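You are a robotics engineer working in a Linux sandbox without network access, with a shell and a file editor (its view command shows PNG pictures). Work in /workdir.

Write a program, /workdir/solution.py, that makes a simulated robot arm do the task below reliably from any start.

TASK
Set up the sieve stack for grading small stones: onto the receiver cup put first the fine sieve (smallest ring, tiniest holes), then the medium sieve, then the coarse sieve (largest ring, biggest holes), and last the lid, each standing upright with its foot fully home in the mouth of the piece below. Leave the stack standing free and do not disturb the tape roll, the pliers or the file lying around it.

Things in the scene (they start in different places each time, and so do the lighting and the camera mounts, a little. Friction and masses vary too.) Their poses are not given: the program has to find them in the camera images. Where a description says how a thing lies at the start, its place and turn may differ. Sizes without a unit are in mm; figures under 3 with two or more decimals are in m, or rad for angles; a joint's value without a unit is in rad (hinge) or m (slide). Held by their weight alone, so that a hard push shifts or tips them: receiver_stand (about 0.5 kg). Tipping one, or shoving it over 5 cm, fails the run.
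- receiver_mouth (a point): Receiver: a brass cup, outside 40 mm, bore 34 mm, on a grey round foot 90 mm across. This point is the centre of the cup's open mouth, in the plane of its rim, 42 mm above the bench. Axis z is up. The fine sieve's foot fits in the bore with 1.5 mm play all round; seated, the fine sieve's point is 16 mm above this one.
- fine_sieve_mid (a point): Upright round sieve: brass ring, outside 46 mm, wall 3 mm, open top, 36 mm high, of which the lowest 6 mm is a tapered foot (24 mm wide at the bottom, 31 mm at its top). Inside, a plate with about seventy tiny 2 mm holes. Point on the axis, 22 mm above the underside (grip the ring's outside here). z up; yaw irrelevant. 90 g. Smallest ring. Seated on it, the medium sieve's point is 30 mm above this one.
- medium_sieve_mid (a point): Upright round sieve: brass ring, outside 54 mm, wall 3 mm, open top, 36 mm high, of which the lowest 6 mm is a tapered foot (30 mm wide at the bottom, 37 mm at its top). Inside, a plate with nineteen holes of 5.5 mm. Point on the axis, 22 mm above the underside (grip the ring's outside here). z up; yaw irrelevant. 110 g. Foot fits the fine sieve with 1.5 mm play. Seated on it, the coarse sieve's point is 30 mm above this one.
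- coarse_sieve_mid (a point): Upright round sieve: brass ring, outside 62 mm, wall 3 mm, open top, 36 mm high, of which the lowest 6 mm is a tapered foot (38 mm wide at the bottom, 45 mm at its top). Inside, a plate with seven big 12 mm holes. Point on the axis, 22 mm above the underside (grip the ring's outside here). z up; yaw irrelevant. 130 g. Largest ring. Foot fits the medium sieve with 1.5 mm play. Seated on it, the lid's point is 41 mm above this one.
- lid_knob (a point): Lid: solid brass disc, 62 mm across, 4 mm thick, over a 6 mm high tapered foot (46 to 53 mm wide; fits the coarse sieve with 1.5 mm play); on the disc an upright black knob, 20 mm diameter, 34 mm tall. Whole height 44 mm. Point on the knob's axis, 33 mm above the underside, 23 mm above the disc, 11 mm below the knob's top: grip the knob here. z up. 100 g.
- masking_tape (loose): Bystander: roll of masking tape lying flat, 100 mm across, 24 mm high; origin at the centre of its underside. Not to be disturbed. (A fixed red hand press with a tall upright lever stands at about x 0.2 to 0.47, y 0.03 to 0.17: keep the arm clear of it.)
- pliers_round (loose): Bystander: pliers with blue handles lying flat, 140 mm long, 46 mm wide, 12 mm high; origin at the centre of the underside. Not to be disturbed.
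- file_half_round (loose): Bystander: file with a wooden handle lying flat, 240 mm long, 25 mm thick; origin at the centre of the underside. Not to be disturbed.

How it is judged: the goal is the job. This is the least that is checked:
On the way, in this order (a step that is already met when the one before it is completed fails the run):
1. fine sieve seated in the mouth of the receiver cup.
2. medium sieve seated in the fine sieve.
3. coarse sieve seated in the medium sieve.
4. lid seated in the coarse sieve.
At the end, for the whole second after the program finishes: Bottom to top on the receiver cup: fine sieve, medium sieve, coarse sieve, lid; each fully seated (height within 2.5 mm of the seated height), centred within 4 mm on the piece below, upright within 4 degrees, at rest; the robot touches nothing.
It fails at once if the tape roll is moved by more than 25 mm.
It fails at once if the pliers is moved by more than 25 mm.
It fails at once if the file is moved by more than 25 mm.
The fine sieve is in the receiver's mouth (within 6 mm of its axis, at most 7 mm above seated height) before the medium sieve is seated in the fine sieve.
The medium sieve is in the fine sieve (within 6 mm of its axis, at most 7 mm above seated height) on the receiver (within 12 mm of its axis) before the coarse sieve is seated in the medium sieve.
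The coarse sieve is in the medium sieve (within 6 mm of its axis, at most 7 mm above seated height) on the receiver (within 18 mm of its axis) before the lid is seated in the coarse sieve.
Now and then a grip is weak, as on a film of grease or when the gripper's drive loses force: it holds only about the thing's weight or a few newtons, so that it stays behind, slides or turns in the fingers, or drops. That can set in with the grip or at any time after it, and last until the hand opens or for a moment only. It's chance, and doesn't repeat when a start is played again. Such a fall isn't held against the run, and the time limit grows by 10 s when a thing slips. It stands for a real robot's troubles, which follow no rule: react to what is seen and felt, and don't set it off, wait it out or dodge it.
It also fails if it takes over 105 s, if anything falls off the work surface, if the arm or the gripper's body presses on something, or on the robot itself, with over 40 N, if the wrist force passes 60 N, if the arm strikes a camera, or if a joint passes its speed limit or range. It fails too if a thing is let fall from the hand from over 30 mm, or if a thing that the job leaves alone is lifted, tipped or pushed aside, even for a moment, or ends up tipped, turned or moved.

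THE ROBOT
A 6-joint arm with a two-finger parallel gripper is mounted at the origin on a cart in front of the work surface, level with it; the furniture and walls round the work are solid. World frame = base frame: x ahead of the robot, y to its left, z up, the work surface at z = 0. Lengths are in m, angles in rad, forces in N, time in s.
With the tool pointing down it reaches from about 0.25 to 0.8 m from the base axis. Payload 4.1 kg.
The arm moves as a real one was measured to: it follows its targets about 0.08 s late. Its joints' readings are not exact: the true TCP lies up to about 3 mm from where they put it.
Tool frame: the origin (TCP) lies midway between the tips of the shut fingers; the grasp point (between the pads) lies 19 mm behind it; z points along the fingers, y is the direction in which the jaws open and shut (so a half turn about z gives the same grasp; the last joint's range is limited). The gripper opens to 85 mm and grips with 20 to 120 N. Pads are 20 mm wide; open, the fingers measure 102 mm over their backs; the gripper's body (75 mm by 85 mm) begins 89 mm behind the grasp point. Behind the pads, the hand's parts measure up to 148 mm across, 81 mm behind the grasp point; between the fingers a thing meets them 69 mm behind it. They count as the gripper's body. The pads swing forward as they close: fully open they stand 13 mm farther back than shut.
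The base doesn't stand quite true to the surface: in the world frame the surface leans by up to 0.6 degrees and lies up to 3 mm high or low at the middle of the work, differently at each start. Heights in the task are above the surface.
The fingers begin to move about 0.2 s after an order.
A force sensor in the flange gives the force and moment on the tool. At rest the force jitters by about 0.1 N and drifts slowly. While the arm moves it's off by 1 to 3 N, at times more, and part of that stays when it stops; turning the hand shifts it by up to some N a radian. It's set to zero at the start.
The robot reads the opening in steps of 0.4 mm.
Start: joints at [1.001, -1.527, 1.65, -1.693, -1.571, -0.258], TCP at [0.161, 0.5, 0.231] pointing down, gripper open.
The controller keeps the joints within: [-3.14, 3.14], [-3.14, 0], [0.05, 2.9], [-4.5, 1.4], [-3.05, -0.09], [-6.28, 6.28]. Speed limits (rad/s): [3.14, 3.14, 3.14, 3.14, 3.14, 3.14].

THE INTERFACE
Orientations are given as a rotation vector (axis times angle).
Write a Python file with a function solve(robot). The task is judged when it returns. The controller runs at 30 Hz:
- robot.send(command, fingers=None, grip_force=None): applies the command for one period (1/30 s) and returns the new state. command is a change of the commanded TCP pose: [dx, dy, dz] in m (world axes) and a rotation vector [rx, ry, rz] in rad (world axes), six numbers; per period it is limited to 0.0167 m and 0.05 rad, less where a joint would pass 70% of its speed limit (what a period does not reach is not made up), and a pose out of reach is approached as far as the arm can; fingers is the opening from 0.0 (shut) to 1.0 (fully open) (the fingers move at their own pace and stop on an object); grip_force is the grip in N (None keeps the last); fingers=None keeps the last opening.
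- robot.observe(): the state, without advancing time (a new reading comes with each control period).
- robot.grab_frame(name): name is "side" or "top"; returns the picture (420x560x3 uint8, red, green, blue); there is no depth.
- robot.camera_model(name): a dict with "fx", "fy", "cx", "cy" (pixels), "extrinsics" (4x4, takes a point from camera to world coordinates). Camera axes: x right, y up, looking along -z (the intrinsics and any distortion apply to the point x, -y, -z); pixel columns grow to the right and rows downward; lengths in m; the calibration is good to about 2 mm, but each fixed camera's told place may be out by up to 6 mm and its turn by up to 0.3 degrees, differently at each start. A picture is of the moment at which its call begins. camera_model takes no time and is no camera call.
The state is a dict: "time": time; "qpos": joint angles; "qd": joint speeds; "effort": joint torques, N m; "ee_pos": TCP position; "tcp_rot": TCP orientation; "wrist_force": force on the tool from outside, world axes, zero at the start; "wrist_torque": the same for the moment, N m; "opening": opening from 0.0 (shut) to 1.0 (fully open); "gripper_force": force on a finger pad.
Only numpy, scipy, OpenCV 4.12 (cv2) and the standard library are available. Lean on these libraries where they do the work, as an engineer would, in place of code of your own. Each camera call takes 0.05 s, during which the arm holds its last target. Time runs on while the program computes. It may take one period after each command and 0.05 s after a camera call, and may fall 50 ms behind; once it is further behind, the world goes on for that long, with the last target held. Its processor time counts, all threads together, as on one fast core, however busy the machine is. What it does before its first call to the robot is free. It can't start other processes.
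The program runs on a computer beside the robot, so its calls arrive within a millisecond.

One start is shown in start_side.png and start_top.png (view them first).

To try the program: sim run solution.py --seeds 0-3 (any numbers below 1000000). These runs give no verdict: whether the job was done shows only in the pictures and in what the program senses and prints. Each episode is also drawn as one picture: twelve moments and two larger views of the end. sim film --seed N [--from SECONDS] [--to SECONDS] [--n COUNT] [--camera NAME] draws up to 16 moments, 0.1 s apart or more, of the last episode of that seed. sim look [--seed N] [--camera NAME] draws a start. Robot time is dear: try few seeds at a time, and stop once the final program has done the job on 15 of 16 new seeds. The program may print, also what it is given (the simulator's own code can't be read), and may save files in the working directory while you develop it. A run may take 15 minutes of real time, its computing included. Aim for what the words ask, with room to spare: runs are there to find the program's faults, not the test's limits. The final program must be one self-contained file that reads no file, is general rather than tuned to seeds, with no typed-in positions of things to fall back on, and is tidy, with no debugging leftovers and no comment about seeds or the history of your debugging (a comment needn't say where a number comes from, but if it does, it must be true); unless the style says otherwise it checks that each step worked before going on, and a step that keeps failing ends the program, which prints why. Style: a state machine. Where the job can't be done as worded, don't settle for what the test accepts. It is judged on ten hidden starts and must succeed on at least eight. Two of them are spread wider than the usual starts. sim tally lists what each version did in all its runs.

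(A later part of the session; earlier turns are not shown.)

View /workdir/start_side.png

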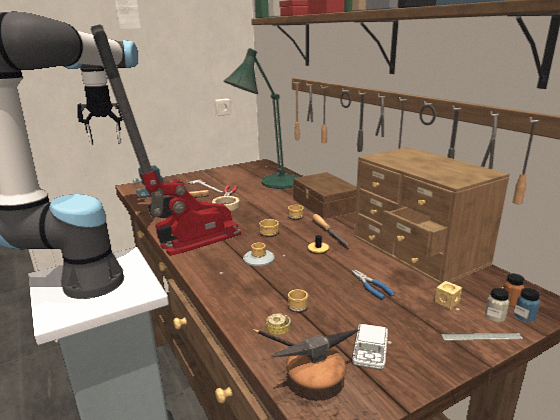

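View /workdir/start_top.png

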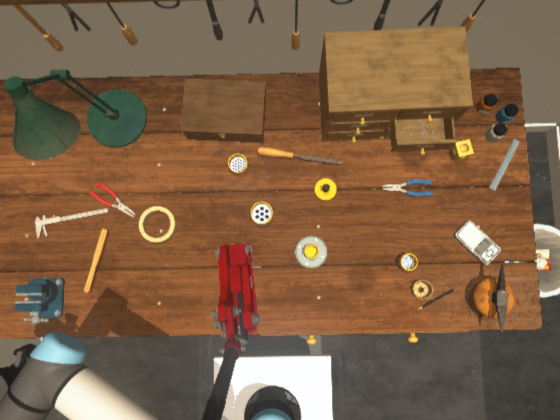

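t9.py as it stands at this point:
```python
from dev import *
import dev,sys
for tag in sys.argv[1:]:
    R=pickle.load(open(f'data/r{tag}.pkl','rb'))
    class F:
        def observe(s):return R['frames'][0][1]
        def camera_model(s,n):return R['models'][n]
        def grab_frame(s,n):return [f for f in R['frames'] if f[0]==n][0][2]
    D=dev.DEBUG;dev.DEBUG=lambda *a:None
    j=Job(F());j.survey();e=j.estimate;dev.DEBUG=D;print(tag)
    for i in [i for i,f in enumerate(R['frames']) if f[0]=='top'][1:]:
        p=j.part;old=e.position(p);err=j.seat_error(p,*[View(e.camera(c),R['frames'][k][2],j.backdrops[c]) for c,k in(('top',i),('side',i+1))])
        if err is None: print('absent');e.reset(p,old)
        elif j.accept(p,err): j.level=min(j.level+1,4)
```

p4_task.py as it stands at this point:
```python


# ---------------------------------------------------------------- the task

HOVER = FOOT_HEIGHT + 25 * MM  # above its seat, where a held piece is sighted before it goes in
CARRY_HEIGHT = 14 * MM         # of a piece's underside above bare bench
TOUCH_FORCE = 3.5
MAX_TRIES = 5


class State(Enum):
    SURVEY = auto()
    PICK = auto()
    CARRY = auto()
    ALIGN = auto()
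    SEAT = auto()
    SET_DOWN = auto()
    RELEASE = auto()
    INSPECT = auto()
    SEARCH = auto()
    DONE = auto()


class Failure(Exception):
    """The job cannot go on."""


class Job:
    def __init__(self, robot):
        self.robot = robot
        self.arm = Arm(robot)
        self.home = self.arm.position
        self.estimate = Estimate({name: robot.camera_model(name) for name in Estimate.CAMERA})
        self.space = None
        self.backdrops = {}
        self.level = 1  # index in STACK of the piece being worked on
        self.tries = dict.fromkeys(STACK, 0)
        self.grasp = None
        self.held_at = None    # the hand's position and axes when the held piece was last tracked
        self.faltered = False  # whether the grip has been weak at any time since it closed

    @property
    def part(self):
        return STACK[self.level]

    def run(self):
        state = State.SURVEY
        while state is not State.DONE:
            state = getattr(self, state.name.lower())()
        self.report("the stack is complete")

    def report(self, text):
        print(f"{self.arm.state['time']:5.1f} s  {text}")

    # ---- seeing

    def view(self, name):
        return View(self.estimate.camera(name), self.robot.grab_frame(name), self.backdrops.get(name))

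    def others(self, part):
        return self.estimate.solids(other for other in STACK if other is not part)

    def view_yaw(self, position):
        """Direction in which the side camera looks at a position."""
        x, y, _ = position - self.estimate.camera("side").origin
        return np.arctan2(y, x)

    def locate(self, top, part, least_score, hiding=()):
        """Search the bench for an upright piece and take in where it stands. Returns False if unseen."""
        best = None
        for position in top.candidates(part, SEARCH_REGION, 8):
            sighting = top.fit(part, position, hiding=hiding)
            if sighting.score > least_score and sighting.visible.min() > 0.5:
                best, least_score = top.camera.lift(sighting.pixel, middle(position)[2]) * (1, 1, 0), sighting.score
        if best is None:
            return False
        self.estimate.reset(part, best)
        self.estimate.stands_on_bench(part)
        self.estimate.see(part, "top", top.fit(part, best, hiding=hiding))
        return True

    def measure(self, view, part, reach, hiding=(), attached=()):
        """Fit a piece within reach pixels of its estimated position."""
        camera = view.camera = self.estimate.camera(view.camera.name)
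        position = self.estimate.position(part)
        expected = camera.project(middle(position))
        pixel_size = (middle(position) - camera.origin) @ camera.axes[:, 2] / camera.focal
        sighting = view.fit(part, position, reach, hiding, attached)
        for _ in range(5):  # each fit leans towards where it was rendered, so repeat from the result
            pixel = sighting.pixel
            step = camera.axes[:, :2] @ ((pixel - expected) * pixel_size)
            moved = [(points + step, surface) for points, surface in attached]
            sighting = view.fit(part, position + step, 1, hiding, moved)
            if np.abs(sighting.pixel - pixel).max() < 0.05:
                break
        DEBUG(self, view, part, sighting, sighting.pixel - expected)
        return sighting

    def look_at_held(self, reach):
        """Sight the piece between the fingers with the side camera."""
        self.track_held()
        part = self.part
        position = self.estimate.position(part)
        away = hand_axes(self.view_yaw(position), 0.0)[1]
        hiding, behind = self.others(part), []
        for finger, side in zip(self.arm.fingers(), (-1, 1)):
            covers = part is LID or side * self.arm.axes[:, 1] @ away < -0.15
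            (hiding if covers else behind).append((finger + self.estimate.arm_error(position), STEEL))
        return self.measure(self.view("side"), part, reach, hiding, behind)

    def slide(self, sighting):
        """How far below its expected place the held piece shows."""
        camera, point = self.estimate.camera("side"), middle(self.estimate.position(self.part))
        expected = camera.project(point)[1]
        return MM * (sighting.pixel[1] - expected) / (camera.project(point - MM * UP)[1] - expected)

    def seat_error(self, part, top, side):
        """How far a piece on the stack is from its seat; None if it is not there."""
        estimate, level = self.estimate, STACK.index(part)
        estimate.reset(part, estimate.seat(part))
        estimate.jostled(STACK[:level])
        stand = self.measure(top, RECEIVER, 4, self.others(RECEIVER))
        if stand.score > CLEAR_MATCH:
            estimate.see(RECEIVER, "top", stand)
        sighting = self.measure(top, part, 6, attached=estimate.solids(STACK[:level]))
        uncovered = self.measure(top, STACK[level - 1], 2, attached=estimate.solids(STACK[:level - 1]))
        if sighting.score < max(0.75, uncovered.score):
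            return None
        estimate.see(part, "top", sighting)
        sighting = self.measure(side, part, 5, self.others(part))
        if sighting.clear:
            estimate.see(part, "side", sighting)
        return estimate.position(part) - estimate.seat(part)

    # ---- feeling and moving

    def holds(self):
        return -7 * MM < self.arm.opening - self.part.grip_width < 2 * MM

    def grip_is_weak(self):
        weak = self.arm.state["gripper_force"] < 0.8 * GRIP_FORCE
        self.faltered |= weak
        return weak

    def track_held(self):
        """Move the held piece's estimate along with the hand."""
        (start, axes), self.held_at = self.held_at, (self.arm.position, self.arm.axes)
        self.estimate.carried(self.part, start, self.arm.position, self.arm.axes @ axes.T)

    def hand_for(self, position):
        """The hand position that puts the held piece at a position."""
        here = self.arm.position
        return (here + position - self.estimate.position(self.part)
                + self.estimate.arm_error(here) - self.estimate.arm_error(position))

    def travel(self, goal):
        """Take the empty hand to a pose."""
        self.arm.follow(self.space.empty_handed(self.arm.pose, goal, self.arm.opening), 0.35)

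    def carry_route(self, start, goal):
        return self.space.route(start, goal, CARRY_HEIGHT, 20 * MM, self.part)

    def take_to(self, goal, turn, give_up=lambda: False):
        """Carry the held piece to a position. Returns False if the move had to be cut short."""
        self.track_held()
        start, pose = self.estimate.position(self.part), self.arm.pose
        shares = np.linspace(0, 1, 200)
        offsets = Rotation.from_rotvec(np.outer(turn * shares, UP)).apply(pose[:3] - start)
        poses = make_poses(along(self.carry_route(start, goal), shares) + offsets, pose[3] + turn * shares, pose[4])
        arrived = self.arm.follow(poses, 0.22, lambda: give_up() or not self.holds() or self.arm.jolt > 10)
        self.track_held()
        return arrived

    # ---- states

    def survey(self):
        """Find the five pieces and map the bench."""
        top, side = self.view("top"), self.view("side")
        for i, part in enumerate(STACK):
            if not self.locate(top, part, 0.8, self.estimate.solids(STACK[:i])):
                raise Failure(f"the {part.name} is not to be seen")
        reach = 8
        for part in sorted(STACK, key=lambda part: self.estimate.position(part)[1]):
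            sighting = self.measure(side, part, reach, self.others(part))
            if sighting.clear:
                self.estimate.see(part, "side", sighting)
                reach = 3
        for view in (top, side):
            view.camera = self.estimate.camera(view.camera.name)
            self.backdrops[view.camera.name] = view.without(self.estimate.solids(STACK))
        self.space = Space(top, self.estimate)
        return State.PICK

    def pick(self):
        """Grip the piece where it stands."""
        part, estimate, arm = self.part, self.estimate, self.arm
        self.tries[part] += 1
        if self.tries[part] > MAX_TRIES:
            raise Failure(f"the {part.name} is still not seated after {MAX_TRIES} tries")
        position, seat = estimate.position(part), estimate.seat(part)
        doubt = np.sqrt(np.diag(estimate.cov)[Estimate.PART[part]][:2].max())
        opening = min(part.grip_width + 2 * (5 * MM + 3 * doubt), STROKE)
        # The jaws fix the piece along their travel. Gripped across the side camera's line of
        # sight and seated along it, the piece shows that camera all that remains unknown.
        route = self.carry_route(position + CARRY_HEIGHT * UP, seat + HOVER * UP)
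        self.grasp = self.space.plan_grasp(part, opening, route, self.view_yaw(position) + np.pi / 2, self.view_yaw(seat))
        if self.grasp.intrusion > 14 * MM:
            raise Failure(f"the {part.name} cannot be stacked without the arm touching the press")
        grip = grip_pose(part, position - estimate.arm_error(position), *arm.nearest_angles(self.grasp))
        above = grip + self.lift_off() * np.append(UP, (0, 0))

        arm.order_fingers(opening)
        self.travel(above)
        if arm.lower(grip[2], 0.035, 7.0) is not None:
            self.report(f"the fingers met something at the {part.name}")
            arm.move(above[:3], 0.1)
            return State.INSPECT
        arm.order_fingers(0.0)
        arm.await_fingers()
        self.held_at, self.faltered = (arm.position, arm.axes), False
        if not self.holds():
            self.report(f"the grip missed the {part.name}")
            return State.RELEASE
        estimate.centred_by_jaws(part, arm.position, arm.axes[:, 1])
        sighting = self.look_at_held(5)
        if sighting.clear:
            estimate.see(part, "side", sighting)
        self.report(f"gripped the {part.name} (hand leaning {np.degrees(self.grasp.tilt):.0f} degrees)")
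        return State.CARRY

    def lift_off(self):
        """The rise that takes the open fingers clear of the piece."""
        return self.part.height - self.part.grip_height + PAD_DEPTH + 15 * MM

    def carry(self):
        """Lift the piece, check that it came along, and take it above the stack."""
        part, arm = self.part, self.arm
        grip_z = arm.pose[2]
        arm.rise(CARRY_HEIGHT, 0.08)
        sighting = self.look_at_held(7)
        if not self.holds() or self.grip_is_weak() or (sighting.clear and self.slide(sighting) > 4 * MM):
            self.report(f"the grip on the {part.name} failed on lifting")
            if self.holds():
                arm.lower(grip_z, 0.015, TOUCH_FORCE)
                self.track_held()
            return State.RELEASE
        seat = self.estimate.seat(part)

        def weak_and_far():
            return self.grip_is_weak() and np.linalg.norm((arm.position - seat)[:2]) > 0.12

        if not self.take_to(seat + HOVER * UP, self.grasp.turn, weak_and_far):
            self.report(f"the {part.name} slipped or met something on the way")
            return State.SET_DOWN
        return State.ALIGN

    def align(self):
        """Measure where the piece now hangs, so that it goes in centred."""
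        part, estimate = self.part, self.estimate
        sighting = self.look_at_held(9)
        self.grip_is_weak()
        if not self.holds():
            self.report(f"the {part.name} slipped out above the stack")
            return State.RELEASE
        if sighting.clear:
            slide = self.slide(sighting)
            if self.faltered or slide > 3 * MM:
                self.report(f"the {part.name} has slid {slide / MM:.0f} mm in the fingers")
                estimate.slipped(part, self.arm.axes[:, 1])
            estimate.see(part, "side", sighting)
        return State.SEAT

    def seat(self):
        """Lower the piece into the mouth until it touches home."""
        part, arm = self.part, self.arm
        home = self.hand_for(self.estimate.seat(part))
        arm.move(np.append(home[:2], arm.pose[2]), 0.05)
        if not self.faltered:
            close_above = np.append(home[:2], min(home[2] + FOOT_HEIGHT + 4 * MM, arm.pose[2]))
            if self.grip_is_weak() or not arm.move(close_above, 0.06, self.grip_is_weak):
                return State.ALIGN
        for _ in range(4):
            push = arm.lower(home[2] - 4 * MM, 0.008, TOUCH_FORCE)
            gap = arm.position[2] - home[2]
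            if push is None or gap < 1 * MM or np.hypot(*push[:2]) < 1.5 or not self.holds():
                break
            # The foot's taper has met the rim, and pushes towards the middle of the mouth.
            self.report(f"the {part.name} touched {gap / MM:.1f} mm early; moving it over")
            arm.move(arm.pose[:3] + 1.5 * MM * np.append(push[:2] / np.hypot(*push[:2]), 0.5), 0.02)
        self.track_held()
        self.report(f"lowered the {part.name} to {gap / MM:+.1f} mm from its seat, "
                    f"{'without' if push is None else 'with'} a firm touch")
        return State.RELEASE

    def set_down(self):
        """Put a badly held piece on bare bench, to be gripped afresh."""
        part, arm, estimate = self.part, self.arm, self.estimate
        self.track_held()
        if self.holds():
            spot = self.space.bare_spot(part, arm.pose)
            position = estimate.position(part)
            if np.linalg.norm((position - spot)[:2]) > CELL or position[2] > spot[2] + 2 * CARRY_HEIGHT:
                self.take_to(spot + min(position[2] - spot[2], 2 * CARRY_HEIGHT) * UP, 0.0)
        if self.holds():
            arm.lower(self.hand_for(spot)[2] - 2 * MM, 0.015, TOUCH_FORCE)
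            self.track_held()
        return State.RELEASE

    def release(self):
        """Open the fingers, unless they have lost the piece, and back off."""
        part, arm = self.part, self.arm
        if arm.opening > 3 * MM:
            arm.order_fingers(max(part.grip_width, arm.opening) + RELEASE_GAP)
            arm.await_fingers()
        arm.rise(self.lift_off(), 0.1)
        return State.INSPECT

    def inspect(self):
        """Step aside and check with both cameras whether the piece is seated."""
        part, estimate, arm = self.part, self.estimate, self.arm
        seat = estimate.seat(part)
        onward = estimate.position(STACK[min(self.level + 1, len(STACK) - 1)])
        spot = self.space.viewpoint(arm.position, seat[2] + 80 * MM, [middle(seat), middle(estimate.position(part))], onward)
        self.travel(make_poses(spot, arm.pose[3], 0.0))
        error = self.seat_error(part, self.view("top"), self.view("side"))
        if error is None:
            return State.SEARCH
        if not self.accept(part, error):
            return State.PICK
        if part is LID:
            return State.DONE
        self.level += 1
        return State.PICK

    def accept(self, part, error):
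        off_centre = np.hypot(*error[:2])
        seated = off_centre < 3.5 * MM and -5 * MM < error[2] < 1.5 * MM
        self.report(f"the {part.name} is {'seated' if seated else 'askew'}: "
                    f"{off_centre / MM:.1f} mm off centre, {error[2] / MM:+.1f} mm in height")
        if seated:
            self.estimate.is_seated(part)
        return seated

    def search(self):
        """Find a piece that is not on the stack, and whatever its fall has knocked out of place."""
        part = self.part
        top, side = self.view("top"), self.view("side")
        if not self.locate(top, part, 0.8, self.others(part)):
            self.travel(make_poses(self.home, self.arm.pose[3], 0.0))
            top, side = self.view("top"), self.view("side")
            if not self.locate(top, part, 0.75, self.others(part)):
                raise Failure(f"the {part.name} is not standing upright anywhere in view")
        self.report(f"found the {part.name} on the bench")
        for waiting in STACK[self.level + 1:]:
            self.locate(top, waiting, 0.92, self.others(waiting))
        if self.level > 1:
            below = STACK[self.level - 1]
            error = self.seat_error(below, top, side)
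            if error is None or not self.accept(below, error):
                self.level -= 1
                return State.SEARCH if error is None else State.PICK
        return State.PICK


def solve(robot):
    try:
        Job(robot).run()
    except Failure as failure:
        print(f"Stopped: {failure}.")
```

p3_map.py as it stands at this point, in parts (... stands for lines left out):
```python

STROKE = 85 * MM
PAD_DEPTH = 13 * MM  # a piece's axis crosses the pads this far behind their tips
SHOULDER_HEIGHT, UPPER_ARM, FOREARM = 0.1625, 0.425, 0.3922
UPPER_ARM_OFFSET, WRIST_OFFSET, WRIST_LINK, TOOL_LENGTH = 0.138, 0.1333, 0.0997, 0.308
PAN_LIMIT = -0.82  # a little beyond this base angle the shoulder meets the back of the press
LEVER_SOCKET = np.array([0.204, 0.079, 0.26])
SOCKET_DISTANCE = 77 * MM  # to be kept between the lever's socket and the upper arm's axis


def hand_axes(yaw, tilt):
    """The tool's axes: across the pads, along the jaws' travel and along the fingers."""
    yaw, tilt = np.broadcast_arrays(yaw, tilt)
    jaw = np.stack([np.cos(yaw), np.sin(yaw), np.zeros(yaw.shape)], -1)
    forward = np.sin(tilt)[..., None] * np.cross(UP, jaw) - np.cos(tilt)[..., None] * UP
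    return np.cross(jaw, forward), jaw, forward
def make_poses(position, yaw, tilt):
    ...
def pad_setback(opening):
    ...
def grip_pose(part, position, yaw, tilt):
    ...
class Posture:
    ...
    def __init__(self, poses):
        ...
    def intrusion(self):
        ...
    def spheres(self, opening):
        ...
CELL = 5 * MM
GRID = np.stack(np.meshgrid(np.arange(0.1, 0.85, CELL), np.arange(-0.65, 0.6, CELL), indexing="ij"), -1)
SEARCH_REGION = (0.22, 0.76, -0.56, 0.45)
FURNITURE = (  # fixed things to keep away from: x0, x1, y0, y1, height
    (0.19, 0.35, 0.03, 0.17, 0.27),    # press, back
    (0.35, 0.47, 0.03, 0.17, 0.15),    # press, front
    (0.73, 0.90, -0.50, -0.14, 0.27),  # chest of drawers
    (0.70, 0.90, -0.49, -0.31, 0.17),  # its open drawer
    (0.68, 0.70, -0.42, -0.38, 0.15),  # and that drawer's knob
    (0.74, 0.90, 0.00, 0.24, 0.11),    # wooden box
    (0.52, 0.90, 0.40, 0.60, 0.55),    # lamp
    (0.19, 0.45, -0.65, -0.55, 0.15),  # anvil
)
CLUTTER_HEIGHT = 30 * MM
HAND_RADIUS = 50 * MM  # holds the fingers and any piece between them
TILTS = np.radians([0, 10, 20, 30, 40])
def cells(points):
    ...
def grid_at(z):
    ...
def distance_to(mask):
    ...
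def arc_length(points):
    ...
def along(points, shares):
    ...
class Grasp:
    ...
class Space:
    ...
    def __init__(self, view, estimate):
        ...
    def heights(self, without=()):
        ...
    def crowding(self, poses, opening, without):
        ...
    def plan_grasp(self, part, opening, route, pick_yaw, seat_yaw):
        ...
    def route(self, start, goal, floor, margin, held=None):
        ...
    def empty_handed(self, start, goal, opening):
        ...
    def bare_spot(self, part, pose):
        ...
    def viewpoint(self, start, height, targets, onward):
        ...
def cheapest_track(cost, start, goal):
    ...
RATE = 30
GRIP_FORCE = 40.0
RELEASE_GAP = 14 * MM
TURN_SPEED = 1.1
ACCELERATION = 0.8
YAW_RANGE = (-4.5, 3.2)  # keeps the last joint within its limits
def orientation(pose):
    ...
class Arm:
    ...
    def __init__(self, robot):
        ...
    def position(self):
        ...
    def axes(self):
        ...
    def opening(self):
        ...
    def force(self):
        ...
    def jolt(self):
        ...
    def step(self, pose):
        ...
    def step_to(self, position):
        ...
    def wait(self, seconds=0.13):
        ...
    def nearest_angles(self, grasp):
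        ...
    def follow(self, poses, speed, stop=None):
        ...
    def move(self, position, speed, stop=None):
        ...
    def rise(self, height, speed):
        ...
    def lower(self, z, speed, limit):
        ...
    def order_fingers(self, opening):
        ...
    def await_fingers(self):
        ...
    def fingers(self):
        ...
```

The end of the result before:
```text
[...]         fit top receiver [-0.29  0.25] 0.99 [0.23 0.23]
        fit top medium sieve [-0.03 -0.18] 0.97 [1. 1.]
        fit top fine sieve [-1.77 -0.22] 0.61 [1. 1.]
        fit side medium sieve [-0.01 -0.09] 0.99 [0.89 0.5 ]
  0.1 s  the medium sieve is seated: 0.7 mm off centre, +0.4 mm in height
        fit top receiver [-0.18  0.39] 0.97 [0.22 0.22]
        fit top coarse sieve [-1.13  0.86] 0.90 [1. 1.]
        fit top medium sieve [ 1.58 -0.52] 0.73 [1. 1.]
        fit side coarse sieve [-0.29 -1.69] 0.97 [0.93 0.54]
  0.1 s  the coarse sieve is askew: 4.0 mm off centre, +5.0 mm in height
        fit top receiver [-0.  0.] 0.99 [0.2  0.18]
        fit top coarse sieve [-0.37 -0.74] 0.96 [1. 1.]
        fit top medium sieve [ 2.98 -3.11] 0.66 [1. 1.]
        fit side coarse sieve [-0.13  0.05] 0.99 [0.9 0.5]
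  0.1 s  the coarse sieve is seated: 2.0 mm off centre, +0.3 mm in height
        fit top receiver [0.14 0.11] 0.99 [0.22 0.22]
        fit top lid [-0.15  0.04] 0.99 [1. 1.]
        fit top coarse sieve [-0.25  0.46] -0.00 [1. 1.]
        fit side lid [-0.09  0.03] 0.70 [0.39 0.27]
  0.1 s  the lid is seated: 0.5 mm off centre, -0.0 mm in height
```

```bash
cd /workdir; python3 - <<'E'
s=open('p4_task.py').read()
s=s.replace("""        for view in (top, side):
            view.camera = self.estimate.camera(view.camera.name)
            self.backdrops[view.camera.name] = view.without(self.estimate.solids(STACK))
""","""        for view, movable in ((top, STACK), (side, STACK[1:])):
            view.camera = self.estimate.camera(view.camera.name)
            self.backdrops[view.camera.name] = view.without(self.estimate.solids(movable))
""")
s=s.replace("""            estimate.see(part, "side", sighting)
        return estimate.position(part) - estimate.seat(part)
""","""            estimate.see(part, "side", sighting)
        error = estimate.position(part) - estimate.seat(part)
        if not sighting.clear:  # go by the height that was felt
            error[2] = self.felt_gap[part]
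        return error
""")
s=s.replace("        self.grasp = None\n","        self.felt_gap = dict.fromkeys(STACK, 0.0)  # above its seat, where each piece was let go\n        self.grasp = None\n")
s=s.replace("""        self.track_held()
        self.report(f"lowered""","""        self.track_held()
        self.felt_gap[part] = gap
        self.report(f"lowered""")
open('p4_task.py','w').write(s)
E
cat > mk.sh <<'E'
cat p1_vision.py p2_est.py p3_map.py p4_task.py p9_dev.py > dev.py
cat p1_vision.py p2_est.py p3_map.py p4_task.py | grep -v "DEBUG(\|self.dbg" > solution.py
E
sh mk.sh; python3 t9.py 6350 | grep -v fit; awk 'length>120{print NR": "length}' solution.py; cat -n solution.py | sed -n '1,130p;700,1100p'
```

```text
6350
  0.1 s  the fine sieve is askew: 0.5 mm off centre, +6.9 mm in height
  0.1 s  the fine sieve is seated: 1.4 mm off centre, +0.4 mm in height
  0.1 s  the medium sieve is seated: 0.7 mm off centre, +0.4 mm in height
  0.1 s  the coarse sieve is askew: 4.1 mm off centre, +5.1 mm in height
  0.1 s  the coarse sieve is seated: 2.0 mm off centre, +0.3 mm in height
  0.1 s  the lid is seated: 0.5 mm off centre, +0.0 mm in height
1004: 122
1122: 125
     1	"""Stack three sieves and a lid on the receiver cup.
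     2	
     3	The pieces are found by fitting renderings of their known shapes to the two camera
     4	pictures. A Kalman filter fuses the fits with the hand's motion, and so also learns the
     5	errors of the camera mounts, the bench and the arm. A state machine then picks, carries,
     6	seats and checks each piece in turn.
     7	"""
     8	from collections import deque
     9	from dataclasses import dataclass
    10	from enum import Enum, auto
    11	
    12	import cv2
    13	import numpy as np
    14	from scipy import ndimage, sparse
    15	from scipy.sparse.csgraph import dijkstra
    16	from scipy.spatial.transform import Rotation
    17	
    18	cv2.setNumThreads(1)
    19	
    20	MM = 1e-3
    21	UP = np.array([0.0, 0.0, 1.0])
    22	
    23	# ---------------------------------------------------------------- the pieces
    24	
    25	WOOD, BRASS_WALL, BRASS_TOP, BAND, STEEL, BLACK = range(6)
    26	PALETTE = {  # red, green, blue of those surfaces as each camera shows them
    27	    "top": np.array([(132, 88, 55), (140, 103, 32), (280, 252, 70), (150, 130, 100),
    28	                     (250, 250, 244), (35, 35, 35)], np.float32),
    29	    "side": np.array([(128, 94, 73), (160, 126, 77), (300, 258, 154), (150, 130, 112),
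    30	                      (190, 190, 190), (28, 28, 28)], np.float32),
    31	}
    32	
    33	
    34	@dataclass(frozen=True)
    35	class Part:
    36	    """A round piece. Its position is the centre of its underside."""
    37	    name: str
    38	    radius: float
    39	    height: float
    40	    grip_width: float
    41	    grip_height: float
    42	    layers: tuple      # cones from the bottom up: (r0, z0, r1, z1, colour), in mm
    43	    bore: tuple = ()   # (radius, height of the floor, colour of the floor), in mm
    44	
    45	
    46	def sieve(name, radius, foot_bottom, foot_top):
    47	    layers = ((foot_bottom, 0, foot_top, 6, BAND), (radius, 6, radius, 10, BAND),
    48	              (radius, 10, radius, 36, BRASS_WALL), (radius, 36, radius, 36, BRASS_TOP))
    49	    return Part(name, radius * MM, 36 * MM, 2 * radius * MM, 23 * MM, layers,
    50	                (radius - 3, 10, STEEL))
    51	
    52	
    53	RECEIVER = Part("receiver", 45 * MM, 42 * MM, 0.0, 0.0,
    54	                ((45, 0, 45, 7, STEEL), (20, 7, 20, 12, STEEL),
    55	                 (20, 12, 20, 42, BRASS_WALL), (20, 42, 20, 42, BRASS_TOP)),
    56	                (17, 12, BRASS_TOP))
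    57	FINE = sieve("fine sieve", 23, 12, 15.5)
    58	MEDIUM = sieve("medium sieve", 27, 15, 18.5)
    59	COARSE = sieve("coarse sieve", 31, 19, 22.5)
    60	LID = Part("lid", 31 * MM, 44 * MM, 20 * MM, 31 * MM,
    61	           ((23, 0, 26.5, 6, BAND), (31, 6, 31, 10, BRASS_WALL), (31, 10, 31, 10, BRASS_TOP),
    62	            (10, 10, 10, 44, BLACK)))
    63	STACK = (RECEIVER, FINE, MEDIUM, COARSE, LID)
    64	FOOT_HEIGHT = 6 * MM
    65	
    66	
    67	def middle(position):
    68	    """The point of a piece whose pixel stands for the piece in a picture."""
    69	    return position + 20 * MM * UP
    70	
    71	
    72	# ---------------------------------------------------------------- vision
    73	
    74	CIRCLE = np.array([[np.cos(a), np.sin(a), 0.0] for a in np.linspace(0, 2 * np.pi, 40, False)])
    75	CROSS = cv2.getStructuringElement(cv2.MORPH_CROSS, (3, 3))
    76	OVERSAMPLE = 4
    77	LENS_BLUR = {"top": 0.8, "side": 0.55}  # pixels
    78	CLEAR_MATCH = 0.86
    79	SMOOTHING = 0.6                         # pixels
    80	
    81	
    82	class Camera:
    83	    def __init__(self, name, model, error=np.zeros(7)):
    84	        """error corrects the told model: shift (3), turn (3) and focal scale (1)."""
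    85	        pose = np.asarray(model["extrinsics"], float)
    86	        self.name = name
    87	        self.origin = pose[:3, 3] + error[:3]
    88	        self.axes = cv2.Rodrigues(error[3:6])[0] @ pose[:3, :3] @ np.diag([1.0, -1.0, -1.0])
    89	        self.focal = np.array([model["fx"], model["fy"]]) * (1 + error[6])
    90	        self.centre = np.array([model["cx"], model["cy"]])
    91	
    92	    def project(self, points):
    93	        local = (points - self.origin) @ self.axes
    94	        return self.centre + self.focal * local[..., :2] / local[..., 2:]
    95	
    96	    def lift(self, pixel, z):
    97	        """The point at height z that is seen at a pixel."""
    98	        ray = self.axes @ np.append((pixel - self.centre) / self.focal, 1.0)
    99	        return self.origin + ray * (z - self.origin[2]) / ray[2]
   100	
   101	
   102	def hues(rgb):
   103	    """Yellowness and greyness of each pixel; neither changes much in shadow."""
   104	    red, green, blue = np.moveaxis(np.asarray(rgb, np.float32), -1, 0)
   105	    scale = np.maximum(red, green) + 4
   106	    return np.stack([np.clip((green - blue) / scale, 0, 0.6),
   107	                     0.3 * np.clip(blue / scale, 0, 0.95)], -1)
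   108	
   109	
   110	def fill_hull(canvas, pixels, colour):
   111	    hull = cv2.convexHull(np.round(16 * pixels).astype(np.int32))
   112	    cv2.fillConvexPoly(canvas, hull, colour, shift=4)
   113	
   114	
   115	def ring(position, radius, z):
   116	    return position + (radius * CIRCLE + z * UP) * MM
   117	
   118	
   119	def solids(part, position):
   120	    """The piece as convex point sets with their surfaces, one for each layer."""
   121	    return [(np.vstack([ring(position, r0, z0), ring(position, r1, z1)]), surface)
   122	            for r0, z0, r1, z1, surface in part.layers]
   123	
   124	
   125	def footprint(camera, things, shape):
   126	    """The pixels that some solids cover, and a little more."""
   127	    mask = np.zeros(shape[:2], np.uint8)
   128	    for points, _ in things:
   129	        fill_hull(mask, camera.project(points), 1)
   130	    return cv2.dilate(mask, CROSS, iterations=3) > 0
   700	
   701	    @property
   702	    def axes(self):
   703	        return Rotation.from_rotvec(self.state["tcp_rot"]).as_matrix()
   704	
   705	    @property
   706	    def opening(self):
   707	        return self.state["opening"] * STROKE
   708	
   709	    @property
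   710	    def force(self):
   711	        return np.array(self.state["wrist_force"])
   712	
   713	    @property
   714	    def jolt(self):
   715	        """The recent change in force; the reading itself wanders as the hand turns."""
   716	        return np.linalg.norm(self.force - self.recent_forces[0])
   717	
   718	    def step(self, pose):
   719	        turn = (orientation(pose) * orientation(self.pose).inv()).as_rotvec()
   720	        self.state = self.robot.send(np.append(pose[:3] - self.pose[:3], turn))
   721	        self.pose = pose
   722	        self.recent_forces.append(self.force)
   723	
   724	    def step_to(self, position):
   725	        self.step(np.append(position, self.pose[3:]))
   726	
   727	    def wait(self, seconds=0.13):
   728	        for _ in range(round(seconds * RATE)):
   729	            self.step(self.pose)
   730	
   731	    def nearest_angles(self, grasp):
   732	        """Yaw and tilt of the same grasp, reached with the least turn of the last joint."""
   733	        options = [(grasp.yaw + k * np.pi, grasp.tilt * (-1) ** k) for k in range(-4, 2)]
   734	        low, high = YAW_RANGE
   735	        options = [option for option in options if low < option[0] < high and low < option[0] + grasp.turn < high]
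   736	        return np.array(min(options, key=lambda option: abs(option[0] - self.pose[3])))
   737	
   738	    def follow(self, poses, speed, stop=None):
   739	        """Move smoothly through poses. Returns False if stop() ended the move early."""
   740	        lengths, turns = arc_length(poses[:, :3]), arc_length(poses[:, 3:])
   741	        marks = np.append(0.0, np.cumsum(np.maximum(np.diff(lengths) / speed, np.diff(turns) / TURN_SPEED) + 1e-9))
   742	        cruise = max(marks[-1], np.sqrt(lengths[-1] / ACCELERATION), 1 / RATE)
   743	        ramp = max(1.5 * lengths[-1] / cruise / ACCELERATION, 0.3 * turns[-1] / cruise, 0.15)
   744	        progress = np.cumsum(np.convolve(np.ones(int(np.ceil(cruise * RATE))), np.hanning(round(ramp * RATE) + 2)))
   745	        progress = np.pad(progress / progress[-1], 2, "edge")
   746	        samples = np.column_stack([np.interp(progress * marks[-1], marks, column) for column in poses.T])
   747	        samples = ndimage.gaussian_filter1d(samples, 1.5, axis=0, mode="nearest")
   748	        samples[-1] = poses[-1]
   749	        for pose in samples:
   750	            last_step = pose - self.pose
   751	            self.step(pose)
   752	            if stop and stop():
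   753	                for share in np.linspace(1, 0, int(np.linalg.norm(last_step[:3]) / (2 * MM)) + 2)[1:-1]:
   754	                    self.step(self.pose + share * last_step)
   755	                self.wait()
   756	                return False
   757	        self.wait()
   758	        return True
   759	
   760	    def move(self, position, speed, stop=None):
   761	        return self.follow(np.array([self.pose, np.append(position, self.pose[3:])]), speed, stop)
   762	
   763	    def rise(self, height, speed):
   764	        self.move(self.pose[:3] + height * UP, speed)
   765	
   766	    def lower(self, z, speed, limit):
   767	        """Descend to a height, or until something pushes back. Returns that push, or None."""
   768	        self.wait()
   769	        rest = np.mean(list(self.recent_forces)[-4:], axis=0)
   770	        while self.pose[2] > z + 1e-6:
   771	            self.step_to(self.pose[:3] - min(speed / RATE, self.pose[2] - z) * UP)
   772	            push = self.force - rest
   773	            if push[2] > limit:
   774	                self.step_to(np.append(self.pose[:2], self.position[2]))
   775	                self.wait()
   776	                return push
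   777	        self.wait()
   778	        return None
   779	
   780	    def order_fingers(self, opening):
   781	        self.state = self.robot.send(np.zeros(6), fingers=min(opening / STROKE, 1.0), grip_force=GRIP_FORCE)
   782	
   783	    def await_fingers(self):
   784	        self.wait(0.3)
   785	        seen = []
   786	        while len(seen) < 4 or (np.ptp(seen[-4:]) > 0.5 * MM and len(seen) < 2 * RATE):
   787	            self.step(self.pose)
   788	            seen.append(self.opening)
   789	
   790	    def fingers(self):
   791	        """The corners of the two fingers."""
   792	        half, back = self.opening / 2, pad_setback(self.opening)
   793	        return [self.position + np.array([(across, side * (half + jaw), -back - length)
   794	                                          for across in (-11 * MM, 11 * MM) for jaw in (1 * MM, 9 * MM)
   795	                                          for length in (0, 80 * MM)]) @ self.axes.T for side in (-1, 1)]
   796	
   797	
   798	# ---------------------------------------------------------------- the task
   799	
   800	HOVER = FOOT_HEIGHT + 25 * MM  # above its seat, where a held piece is sighted before it goes in
   801	CARRY_HEIGHT = 14 * MM         # of a piece's underside above bare bench
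   802	TOUCH_FORCE = 3.5
   803	MAX_TRIES = 5
   804	
   805	
   806	class State(Enum):
   807	    SURVEY = auto()
   808	    PICK = auto()
   809	    CARRY = auto()
   810	    ALIGN = auto()
   811	    SEAT = auto()
   812	    SET_DOWN = auto()
   813	    RELEASE = auto()
   814	    INSPECT = auto()
   815	    SEARCH = auto()
   816	    DONE = auto()
   817	
   818	
   819	class Failure(Exception):
   820	    """The job cannot go on."""
   821	
   822	
   823	class Job:
   824	    def __init__(self, robot):
   825	        self.robot = robot
   826	        self.arm = Arm(robot)
   827	        self.home = self.arm.position
   828	        self.estimate = Estimate({name: robot.camera_model(name) for name in Estimate.CAMERA})
   829	        self.space = None
   830	        self.backdrops = {}
   831	        self.level = 1  # index in STACK of the piece being worked on
   832	        self.tries = dict.fromkeys(STACK, 0)
   833	        self.felt_gap = dict.fromkeys(STACK, 0.0)  # above its seat, where each piece was let go
   834	        self.grasp = None
   835	        self.held_at = None    # the hand's position and axes when the held piece was last tracked
   836	        self.faltered = False  # whether the grip has been weak at any time since it closed
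   837	
   838	    @property
   839	    def part(self):
   840	        return STACK[self.level]
   841	
   842	    def run(self):
   843	        state = State.SURVEY
   844	        while state is not State.DONE:
   845	            state = getattr(self, state.name.lower())()
   846	        self.report("the stack is complete")
   847	
   848	    def report(self, text):
   849	        print(f"{self.arm.state['time']:5.1f} s  {text}")
   850	
   851	    # ---- seeing
   852	
   853	    def view(self, name):
   854	        return View(self.estimate.camera(name), self.robot.grab_frame(name), self.backdrops.get(name))
   855	
   856	    def others(self, part):
   857	        return self.estimate.solids(other for other in STACK if other is not part)
   858	
   859	    def view_yaw(self, position):
   860	        """Direction in which the side camera looks at a position."""
   861	        x, y, _ = position - self.estimate.camera("side").origin
   862	        return np.arctan2(y, x)
   863	
   864	    def locate(self, top, part, least_score, hiding=()):
   865	        """Search the bench for an upright piece and take in where it stands. Returns False if unseen."""
   866	        best = None
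   867	        for position in top.candidates(part, SEARCH_REGION, 8):
   868	            sighting = top.fit(part, position, hiding=hiding)
   869	            if sighting.score > least_score and sighting.visible.min() > 0.5:
   870	                best, least_score = top.camera.lift(sighting.pixel, middle(position)[2]) * (1, 1, 0), sighting.score
   871	        if best is None:
   872	            return False
   873	        self.estimate.reset(part, best)
   874	        self.estimate.stands_on_bench(part)
   875	        self.estimate.see(part, "top", top.fit(part, best, hiding=hiding))
   876	        return True
   877	
   878	    def measure(self, view, part, reach, hiding=(), attached=()):
   879	        """Fit a piece within reach pixels of its estimated position."""
   880	        camera = view.camera = self.estimate.camera(view.camera.name)
   881	        position = self.estimate.position(part)
   882	        expected = camera.project(middle(position))
   883	        pixel_size = (middle(position) - camera.origin) @ camera.axes[:, 2] / camera.focal
   884	        sighting = view.fit(part, position, reach, hiding, attached)
   885	        for _ in range(5):  # each fit leans towards where it was rendered, so repeat from the result
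   886	            pixel = sighting.pixel
   887	            step = camera.axes[:, :2] @ ((pixel - expected) * pixel_size)
   888	            moved = [(points + step, surface) for points, surface in attached]
   889	            sighting = view.fit(part, position + step, 1, hiding, moved)
   890	            if np.abs(sighting.pixel - pixel).max() < 0.05:
   891	                break
   892	        return sighting
   893	
   894	    def look_at_held(self, reach):
   895	        """Sight the piece between the fingers with the side camera."""
   896	        self.track_held()
   897	        part = self.part
   898	        position = self.estimate.position(part)
   899	        away = hand_axes(self.view_yaw(position), 0.0)[1]
   900	        hiding, behind = self.others(part), []
   901	        for finger, side in zip(self.arm.fingers(), (-1, 1)):
   902	            covers = part is LID or side * self.arm.axes[:, 1] @ away < -0.15
   903	            (hiding if covers else behind).append((finger + self.estimate.arm_error(position), STEEL))
   904	        return self.measure(self.view("side"), part, reach, hiding, behind)
   905	
   906	    def slide(self, sighting):
   907	        """How far below its expected place the held piece shows."""
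   908	        camera, point = self.estimate.camera("side"), middle(self.estimate.position(self.part))
   909	        expected = camera.project(point)[1]
   910	        return MM * (sighting.pixel[1] - expected) / (camera.project(point - MM * UP)[1] - expected)
   911	
   912	    def seat_error(self, part, top, side):
   913	        """How far a piece on the stack is from its seat; None if it is not there."""
   914	        estimate, level = self.estimate, STACK.index(part)
   915	        estimate.reset(part, estimate.seat(part))
   916	        estimate.jostled(STACK[:level])
   917	        stand = self.measure(top, RECEIVER, 4, self.others(RECEIVER))
   918	        if stand.score > CLEAR_MATCH:
   919	            estimate.see(RECEIVER, "top", stand)
   920	        sighting = self.measure(top, part, 6, attached=estimate.solids(STACK[:level]))
   921	        uncovered = self.measure(top, STACK[level - 1], 2, attached=estimate.solids(STACK[:level - 1]))
   922	        if sighting.score < max(0.75, uncovered.score):
   923	            return None
   924	        estimate.see(part, "top", sighting)
   925	        sighting = self.measure(side, part, 5, self.others(part))
   926	        if sighting.clear:
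   927	            estimate.see(part, "side", sighting)
   928	        error = estimate.position(part) - estimate.seat(part)
   929	        if not sighting.clear:  # go by the height that was felt
   930	            error[2] = self.felt_gap[part]
   931	        return error
   932	
   933	    # ---- feeling and moving
   934	
   935	    def holds(self):
   936	        return -7 * MM < self.arm.opening - self.part.grip_width < 2 * MM
   937	
   938	    def grip_is_weak(self):
   939	        weak = self.arm.state["gripper_force"] < 0.8 * GRIP_FORCE
   940	        self.faltered |= weak
   941	        return weak
   942	
   943	    def track_held(self):
   944	        """Move the held piece's estimate along with the hand."""
   945	        (start, axes), self.held_at = self.held_at, (self.arm.position, self.arm.axes)
   946	        self.estimate.carried(self.part, start, self.arm.position, self.arm.axes @ axes.T)
   947	
   948	    def hand_for(self, position):
   949	        """The hand position that puts the held piece at a position."""
   950	        here = self.arm.position
   951	        return (here + position - self.estimate.position(self.part)
   952	                + self.estimate.arm_error(here) - self.estimate.arm_error(position))
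   953	
   954	    def travel(self, goal):
   955	        """Take the empty hand to a pose."""
   956	        self.arm.follow(self.space.empty_handed(self.arm.pose, goal, self.arm.opening), 0.35)
   957	
   958	    def carry_route(self, start, goal):
   959	        return self.space.route(start, goal, CARRY_HEIGHT, 20 * MM, self.part)
   960	
   961	    def take_to(self, goal, turn, give_up=lambda: False):
   962	        """Carry the held piece to a position. Returns False if the move had to be cut short."""
   963	        self.track_held()
   964	        start, pose = self.estimate.position(self.part), self.arm.pose
   965	        shares = np.linspace(0, 1, 200)
   966	        offsets = Rotation.from_rotvec(np.outer(turn * shares, UP)).apply(pose[:3] - start)
   967	        poses = make_poses(along(self.carry_route(start, goal), shares) + offsets, pose[3] + turn * shares, pose[4])
   968	        arrived = self.arm.follow(poses, 0.22, lambda: give_up() or not self.holds() or self.arm.jolt > 10)
   969	        self.track_held()
   970	        return arrived
   971	
   972	    # ---- states
   973	
   974	    def survey(self):
   975	        """Find the five pieces and map the bench."""
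   976	        top, side = self.view("top"), self.view("side")
   977	        for i, part in enumerate(STACK):
   978	            if not self.locate(top, part, 0.8, self.estimate.solids(STACK[:i])):
   979	                raise Failure(f"the {part.name} is not to be seen")
   980	        reach = 8
   981	        for part in sorted(STACK, key=lambda part: self.estimate.position(part)[1]):
   982	            sighting = self.measure(side, part, reach, self.others(part))
   983	            if sighting.clear:
   984	                self.estimate.see(part, "side", sighting)
   985	                reach = 3
   986	        for view, movable in ((top, STACK), (side, STACK[1:])):
   987	            view.camera = self.estimate.camera(view.camera.name)
   988	            self.backdrops[view.camera.name] = view.without(self.estimate.solids(movable))
   989	        self.space = Space(top, self.estimate)
   990	        return State.PICK
   991	
   992	    def pick(self):
   993	        """Grip the piece where it stands."""
   994	        part, estimate, arm = self.part, self.estimate, self.arm
   995	        self.tries[part] += 1
   996	        if self.tries[part] > MAX_TRIES:
   997	            raise Failure(f"the {part.name} is still not seated after {MAX_TRIES} tries")
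   998	        position, seat = estimate.position(part), estimate.seat(part)
   999	        doubt = np.sqrt(np.diag(estimate.cov)[Estimate.PART[part]][:2].max())
  1000	        opening = min(part.grip_width + 2 * (5 * MM + 3 * doubt), STROKE)
  1001	        # The jaws fix the piece along their travel. Gripped across the side camera's line of
  1002	        # sight and seated along it, the piece shows that camera all that remains unknown.
  1003	        route = self.carry_route(position + CARRY_HEIGHT * UP, seat + HOVER * UP)
  1004	        self.grasp = self.space.plan_grasp(part, opening, route, self.view_yaw(position) + np.pi / 2, self.view_yaw(seat))
  1005	        if self.grasp.intrusion > 14 * MM:
  1006	            raise Failure(f"the {part.name} cannot be stacked without the arm touching the press")
  1007	        grip = grip_pose(part, position - estimate.arm_error(position), *arm.nearest_angles(self.grasp))
  1008	        above = grip + self.lift_off() * np.append(UP, (0, 0))
  1009	
  1010	        arm.order_fingers(opening)
  1011	        self.travel(above)
  1012	        if arm.lower(grip[2], 0.035, 7.0) is not None:
  1013	            self.report(f"the fingers met something at the {part.name}")
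  1014	            arm.move(above[:3], 0.1)
  1015	            return State.INSPECT
  1016	        arm.order_fingers(0.0)
  1017	        arm.await_fingers()
  1018	        self.held_at, self.faltered = (arm.position, arm.axes), False
  1019	        if not self.holds():
  1020	            self.report(f"the grip missed the {part.name}")
  1021	            return State.RELEASE
  1022	        estimate.centred_by_jaws(part, arm.position, arm.axes[:, 1])
  1023	        sighting = self.look_at_held(5)
  1024	        if sighting.clear:
  1025	            estimate.see(part, "side", sighting)
  1026	        self.report(f"gripped the {part.name} (hand leaning {np.degrees(self.grasp.tilt):.0f} degrees)")
  1027	        return State.CARRY
  1028	
  1029	    def lift_off(self):
  1030	        """The rise that takes the open fingers clear of the piece."""
  1031	        return self.part.height - self.part.grip_height + PAD_DEPTH + 15 * MM
  1032	
  1033	    def carry(self):
  1034	        """Lift the piece, check that it came along, and take it above the stack."""
  1035	        part, arm = self.part, self.arm
  1036	        grip_z = arm.pose[2]
  1037	        arm.rise(CARRY_HEIGHT, 0.08)
  1038	        sighting = self.look_at_held(7)
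  1039	        if not self.holds() or self.grip_is_weak() or (sighting.clear and self.slide(sighting) > 4 * MM):
  1040	            self.report(f"the grip on the {part.name} failed on lifting")
  1041	            if self.holds():
  1042	                arm.lower(grip_z, 0.015, TOUCH_FORCE)
  1043	                self.track_held()
  1044	            return State.RELEASE
  1045	        seat = self.estimate.seat(part)
  1046	
  1047	        def weak_and_far():
  1048	            return self.grip_is_weak() and np.linalg.norm((arm.position - seat)[:2]) > 0.12
  1049	
  1050	        if not self.take_to(seat + HOVER * UP, self.grasp.turn, weak_and_far):
  1051	            self.report(f"the {part.name} slipped or met something on the way")
  1052	            return State.SET_DOWN
  1053	        return State.ALIGN
  1054	
  1055	    def align(self):
  1056	        """Measure where the piece now hangs, so that it goes in centred."""
  1057	        part, estimate = self.part, self.estimate
  1058	        sighting = self.look_at_held(9)
  1059	        self.grip_is_weak()
  1060	        if not self.holds():
  1061	            self.report(f"the {part.name} slipped out above the stack")
  1062	            return State.RELEASE
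  1063	        if sighting.clear:
  1064	            slide = self.slide(sighting)
  1065	            if self.faltered or slide > 3 * MM:
  1066	                self.report(f"the {part.name} has slid {slide / MM:.0f} mm in the fingers")
  1067	                estimate.slipped(part, self.arm.axes[:, 1])
  1068	            estimate.see(part, "side", sighting)
  1069	        return State.SEAT
  1070	
  1071	    def seat(self):
  1072	        """Lower the piece into the mouth until it touches home."""
  1073	        part, arm = self.part, self.arm
  1074	        home = self.hand_for(self.estimate.seat(part))
  1075	        arm.move(np.append(home[:2], arm.pose[2]), 0.05)
  1076	        if not self.faltered:
  1077	            close_above = np.append(home[:2], min(home[2] + FOOT_HEIGHT + 4 * MM, arm.pose[2]))
  1078	            if self.grip_is_weak() or not arm.move(close_above, 0.06, self.grip_is_weak):
  1079	                return State.ALIGN
  1080	        for _ in range(4):
  1081	            push = arm.lower(home[2] - 4 * MM, 0.008, TOUCH_FORCE)
  1082	            gap = arm.position[2] - home[2]
  1083	            if push is None or gap < 1 * MM or np.hypot(*push[:2]) < 1.5 or not self.holds():
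  1084	                break
  1085	            # The foot's taper has met the rim, and pushes towards the middle of the mouth.
  1086	            self.report(f"the {part.name} touched {gap / MM:.1f} mm early; moving it over")
  1087	            arm.move(arm.pose[:3] + 1.5 * MM * np.append(push[:2] / np.hypot(*push[:2]), 0.5), 0.02)
  1088	        self.track_held()
  1089	        self.felt_gap[part] = gap
  1090	        self.report(f"lowered the {part.name} to {gap / MM:+.1f} mm from its seat, "
  1091	                    f"{'without' if push is None else 'with'} a firm touch")
  1092	        return State.RELEASE
  1093	
  1094	    def set_down(self):
  1095	        """Put a badly held piece on bare bench, to be gripped afresh."""
  1096	        part, arm, estimate = self.part, self.arm, self.estimate
  1097	        self.track_held()
  1098	        if self.holds():
  1099	            spot = self.space.bare_spot(part, arm.pose)
  1100	            position = estimate.position(part)
```

```bash
cd /workdir; python3 - <<'E'
s=open('p4_task.py').read()
s=s.replace('''    def holds(self):
        return -7 * MM < self.arm.opening - self.part.grip_width < 2 * MM
''','''    def holds(self):
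        """Whether the opening fits the piece; the pads give a little under the grip."""
        return -7 * MM < self.arm.opening - self.part.grip_width < 2 * MM

    def hand_is_empty(self):
        if not self.holds():
            self.arm.await_fingers()
        return self.arm.opening < 2 * MM
''')
s=s.replace("""        arrived = self.arm.follow(poses, 0.22, lambda: give_up() or not self.holds() or self.arm.jolt > 10)
""","""        arrived = arm.follow(poses, 0.22, lambda: give_up() or abs(arm.opening - opening) > 5 * MM or arm.jolt > 10)
""").replace("        start, pose = self.estimate.position(self.part), self.arm.pose\n","        arm = self.arm\n        start, pose, opening = self.estimate.position(self.part), arm.pose, arm.opening\n")
s=s.replace("""            if self.holds():
                arm.lower(grip_z""","""            if not self.hand_is_empty():
                arm.lower(grip_z""")
s=s.replace("""slipped out above the stack")
            return State.RELEASE""","""slipped above the stack")
            return State.SET_DOWN""")
a=s.index("        self.track_held()\n        if self.holds():\n            spot");b=s.index("    def release")
s=s[:a]+'''        self.track_held()
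        spot = self.space.bare_spot(part, arm.pose)
        for _ in range(2):
            offset = estimate.position(part) - spot
            if self.hand_is_empty() or (np.hypot(*offset[:2]) < CELL and offset[2] < 3 * CARRY_HEIGHT):
                break
            self.take_to(spot + min(offset[2], 2 * CARRY_HEIGHT) * UP, 0.0)
        if not self.hand_is_empty():
            arm.lower(self.hand_for(spot)[2] - 2 * MM, 0.015, TOUCH_FORCE)
            self.track_held()
        return State.RELEASE

'''+s[b:]
s=s.replace("        if arm.opening > 3 * MM:\n","        if not self.hand_is_empty():\n")
s=s.replace("""        # The jaws fix the piece along their travel. Gripped across the side camera's line of
        # sight and seated along it, the piece shows that camera all that remains unknown.
        route = self.carry_route(position + CARRY_HEIGHT * UP, seat + HOVER * UP)
        self.grasp = self.space.plan_grasp(part, opening, route, self.view_yaw(position) + np.pi / 2, self.view_yaw(seat))
""","""        route = self.carry_route(position + CARRY_HEIGHT * UP, seat + HOVER * UP)
        # The jaws fix the piece along their travel. Gripped across the side camera's line of
        # sight and seated along it, the piece shows that camera all that remains unknown.
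        pick_yaw, seat_yaw = self.view_yaw(position) + np.pi / 2, self.view_yaw(seat)
        self.grasp = self.space.plan_grasp(part, opening, route, pick_yaw, seat_yaw)
""")
s=s.replace("""        spot = self.space.viewpoint(arm.position, seat[2] + 80 * MM, [middle(seat), middle(estimate.position(part))], onward)
""","""        targets = [middle(seat), middle(estimate.position(part))]
        spot = self.space.viewpoint(arm.position, seat[2] + 80 * MM, targets, onward)
""")
s=s.replace("intrusion > 14 * MM","intrusion > MAX_INTRUSION")
s=s.replace("        if not self.holds():\n            self.report(f\"the grip missed","        if not self.holds():\n            self.report(f\"the grip missed")
s=s.replace("""    def grip_is_weak(self):
""",'''    def grip_is_weak(self):
        """Whether the pads press less than ordered; if so, the grip is noted as having faltered."""
''')
# helpers belong with their kind, not among the states
lo=s[s.index("    def lift_off"):s.index("    def carry(self)")]
s=s.replace(lo,"").replace("    def travel(self",lo+"    def travel(self")
ac=s[s.index("    def accept"):s.index("    def search")]
s=s.replace(ac,"").replace("    # ---- feeling and moving",ac.replace("error):\n",'error):\n        """Judge and report whether a piece counts as seated."""\n',1)+"    # ---- feeling and moving")
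open('p4_task.py','w').write(s)
s=open('p3_map.py').read()
s=s.replace("""and the upper arm's axis
""","""and the upper arm's axis
MAX_INTRUSION = 14 * MM    # into those two margins, where no grasp keeps them in full
""")
open('p3_map.py','w').write(s)
s=open('p1_vision.py').read()
s=s.replace("CLEAR_MATCH = 0.86\nSMOOTHING = 0.6                         # pixels\n","SMOOTHING = 0.6                         # pixels\nCLEAR_MATCH = 0.86                      # least correlation of a fit that is trusted\n")
s=s.replace("""seats and checks each piece in turn.
""","""seats and checks each piece in turn. Where the shoulder would meet the press, the hand
leans to reach the piece instead.
""").replace("# red, green, blue of those surfaces as each camera shows them","# red, green, blue of those surfaces for each camera; highlights may pass 255")
s=s.replace("z1, colour), in mm","z1, surface), in mm").replace("colour of the floor","surface of the floor")
open('p1_vision.py','w').write(s)
E
sh mk.sh; awk 'length>120{print NR": "length}' solution.py; python3 t6.py 5 3; sim run solution.py --seeds 100-103 > f1.txt; grep -v "gripped\|printed" f1.txt | cut -c1-170
```

```text
0 [ 0.63  0.14  0.52 -0.23  0.48 -0.4   0.34  0.28  0.47 -0.08] PICK pan -0.821 intr 2.4 0.026 ('CARRY', 'coarse sieve', 0) T 58
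1 [ 0.58 -0.39  0.53 -0.24  0.58  0.19  0.51 -0.12  0.4  -0.2 ] SEAT pan -0.820 intr 3.4 0.017 ('CARRY', 'medium sieve', 14) T 56
2 [ 0.63 -0.21  0.41 -0.2   0.51 -0.26  0.46  0.25  0.55  0.24] SEAT pan -0.756 intr 0.0 0.021 ('CARRY', 'coarse sieve', 9) T 57
seed 100: ran (57.56 s, 0.86 s of it while the program computed)
  peaks (forces smoothed over 0.04 s; joint_speed as a share of its limit): {'wrist_N': 11.86, 'joint_speed': 0.4}
      9.5 s  the fine sieve has slid 5 mm in the fingers
     12.9 s  lowered the fine sieve to -3.9 mm from its seat, without a firm touch
     15.9 s  the fine sieve is seated: 1.1 mm off centre, -1.4 mm in height
     25.9 s  lowered the medium sieve to -0.8 mm from its seat, with a firm touch
     29.0 s  the medium sieve is seated: 0.5 mm off centre, -0.3 mm in height
     40.4 s  lowered the coarse sieve to -1.0 mm from its seat, with a firm touch
     43.5 s  the coarse sieve is seated: 0.0 mm off centre, -1.6 mm in height
     53.2 s  lowered the lid to -1.2 mm from its seat, with a firm touch
     56.2 s  the lid is seated: 0.5 mm off centre, -1.2 mm in height
     56.2 s  the stack is complete
seed 101: ran (57.74 s, 1.01 s of it while the program computed)
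  peaks (forces smoothed over 0.04 s; joint_speed as a share of its limit): {'wrist_N': 16.94, 'joint_speed': 0.45}
     12.5 s  lowered the fine sieve to -0.5 mm from its seat, with a firm touch
     15.6 s  the fine sieve is seated: 0.6 mm off centre, -1.2 mm in height
     25.0 s  lowered the medium sieve to -0.6 mm from its seat, with a firm touch
     28.2 s  the medium sieve is seated: 1.1 mm off centre, -0.8 mm in height
     38.3 s  lowered the coarse sieve to -0.3 mm from its seat, with a firm touch
     41.6 s  the coarse sieve is seated: 0.9 mm off centre, -0.7 mm in height
     53.1 s  lowered the lid to -0.7 mm from its seat, with a firm touch
     56.3 s  the lid is seated: 1.4 mm off centre, -0.7 mm in height
     56.3 s  the stack is complete
seed 102: ran (69.8 s, 0.9 s of it while the program computed)
  peaks (forces smoothed over 0.04 s; joint_speed as a share of its limit): {'wrist_N': 14.34, 'joint_speed': 0.44}
     12.4 s  lowered the fine sieve to -1.0 mm from its seat, with a firm touch
     15.8 s  the fine sieve is seated: 2.4 mm off centre, +0.1 mm in height
     27.8 s  lowered the medium sieve to -2.3 mm from its seat, with a firm touch
     31.2 s  the medium sieve is seated: 2.2 mm off centre, -0.5 mm in height
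     41.9 s  lowered the coarse sieve to -1.5 mm from its seat, with a firm touch
     45.4 s  the coarse sieve is seated: 2.1 mm off centre, -0.7 mm in height
     50.3 s  the grip on the lid failed on lifting
     54.7 s  found the lid on the bench
     54.7 s  the coarse sieve is seated: 1.3 mm off centre, -0.5 mm in height
     64.9 s  lowered the lid to -1.0 mm from its seat, with a firm touch
     68.4 s  the lid is seated: 1.3 mm off centre, -1.0 mm in height
     68.4 s  the stack is complete
seed 103: ran (57.71 s, 0.78 s of it while the program computed)
  peaks (forces smoothed over 0.04 s; joint_speed as a share of its limit): {'wrist_N': 11.26, 'joint_speed': 0.5}
     12.6 s  lowered the fine sieve to +0.4 mm from its seat, with a firm touch
     15.9 s  the fine sieve is seated: 0.6 mm off centre, -0.1 mm in height
     25.9 s  lowered the medium sieve to -0.6 mm from its seat, with a firm touch
     29.3 s  the medium sieve is seated: 0.2 mm off centre, -0.2 mm in height
     39.1 s  lowered the coarse sieve to -0.6 mm from its seat, with a firm touch
     42.5 s  the coarse sieve is seated: 0.7 mm off centre, -0.4 mm in height
     52.9 s  lowered the lid to -0.8 mm from its seat, with a firm touch
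     56.3 s  the lid is seated: 0.2 mm off centre, -0.8 mm in height
     56.3 s  the stack is complete
seed 100 drawn, picture: /workdir/pics/film_29_100.png
seed 101 drawn, picture: /workdir/pics/film_29_101.png
seed 102 drawn, picture: /workdir/pics/film_29_102.png
seed 103 drawn, picture: /workdir/pics/film_29_103.png
4 run
```

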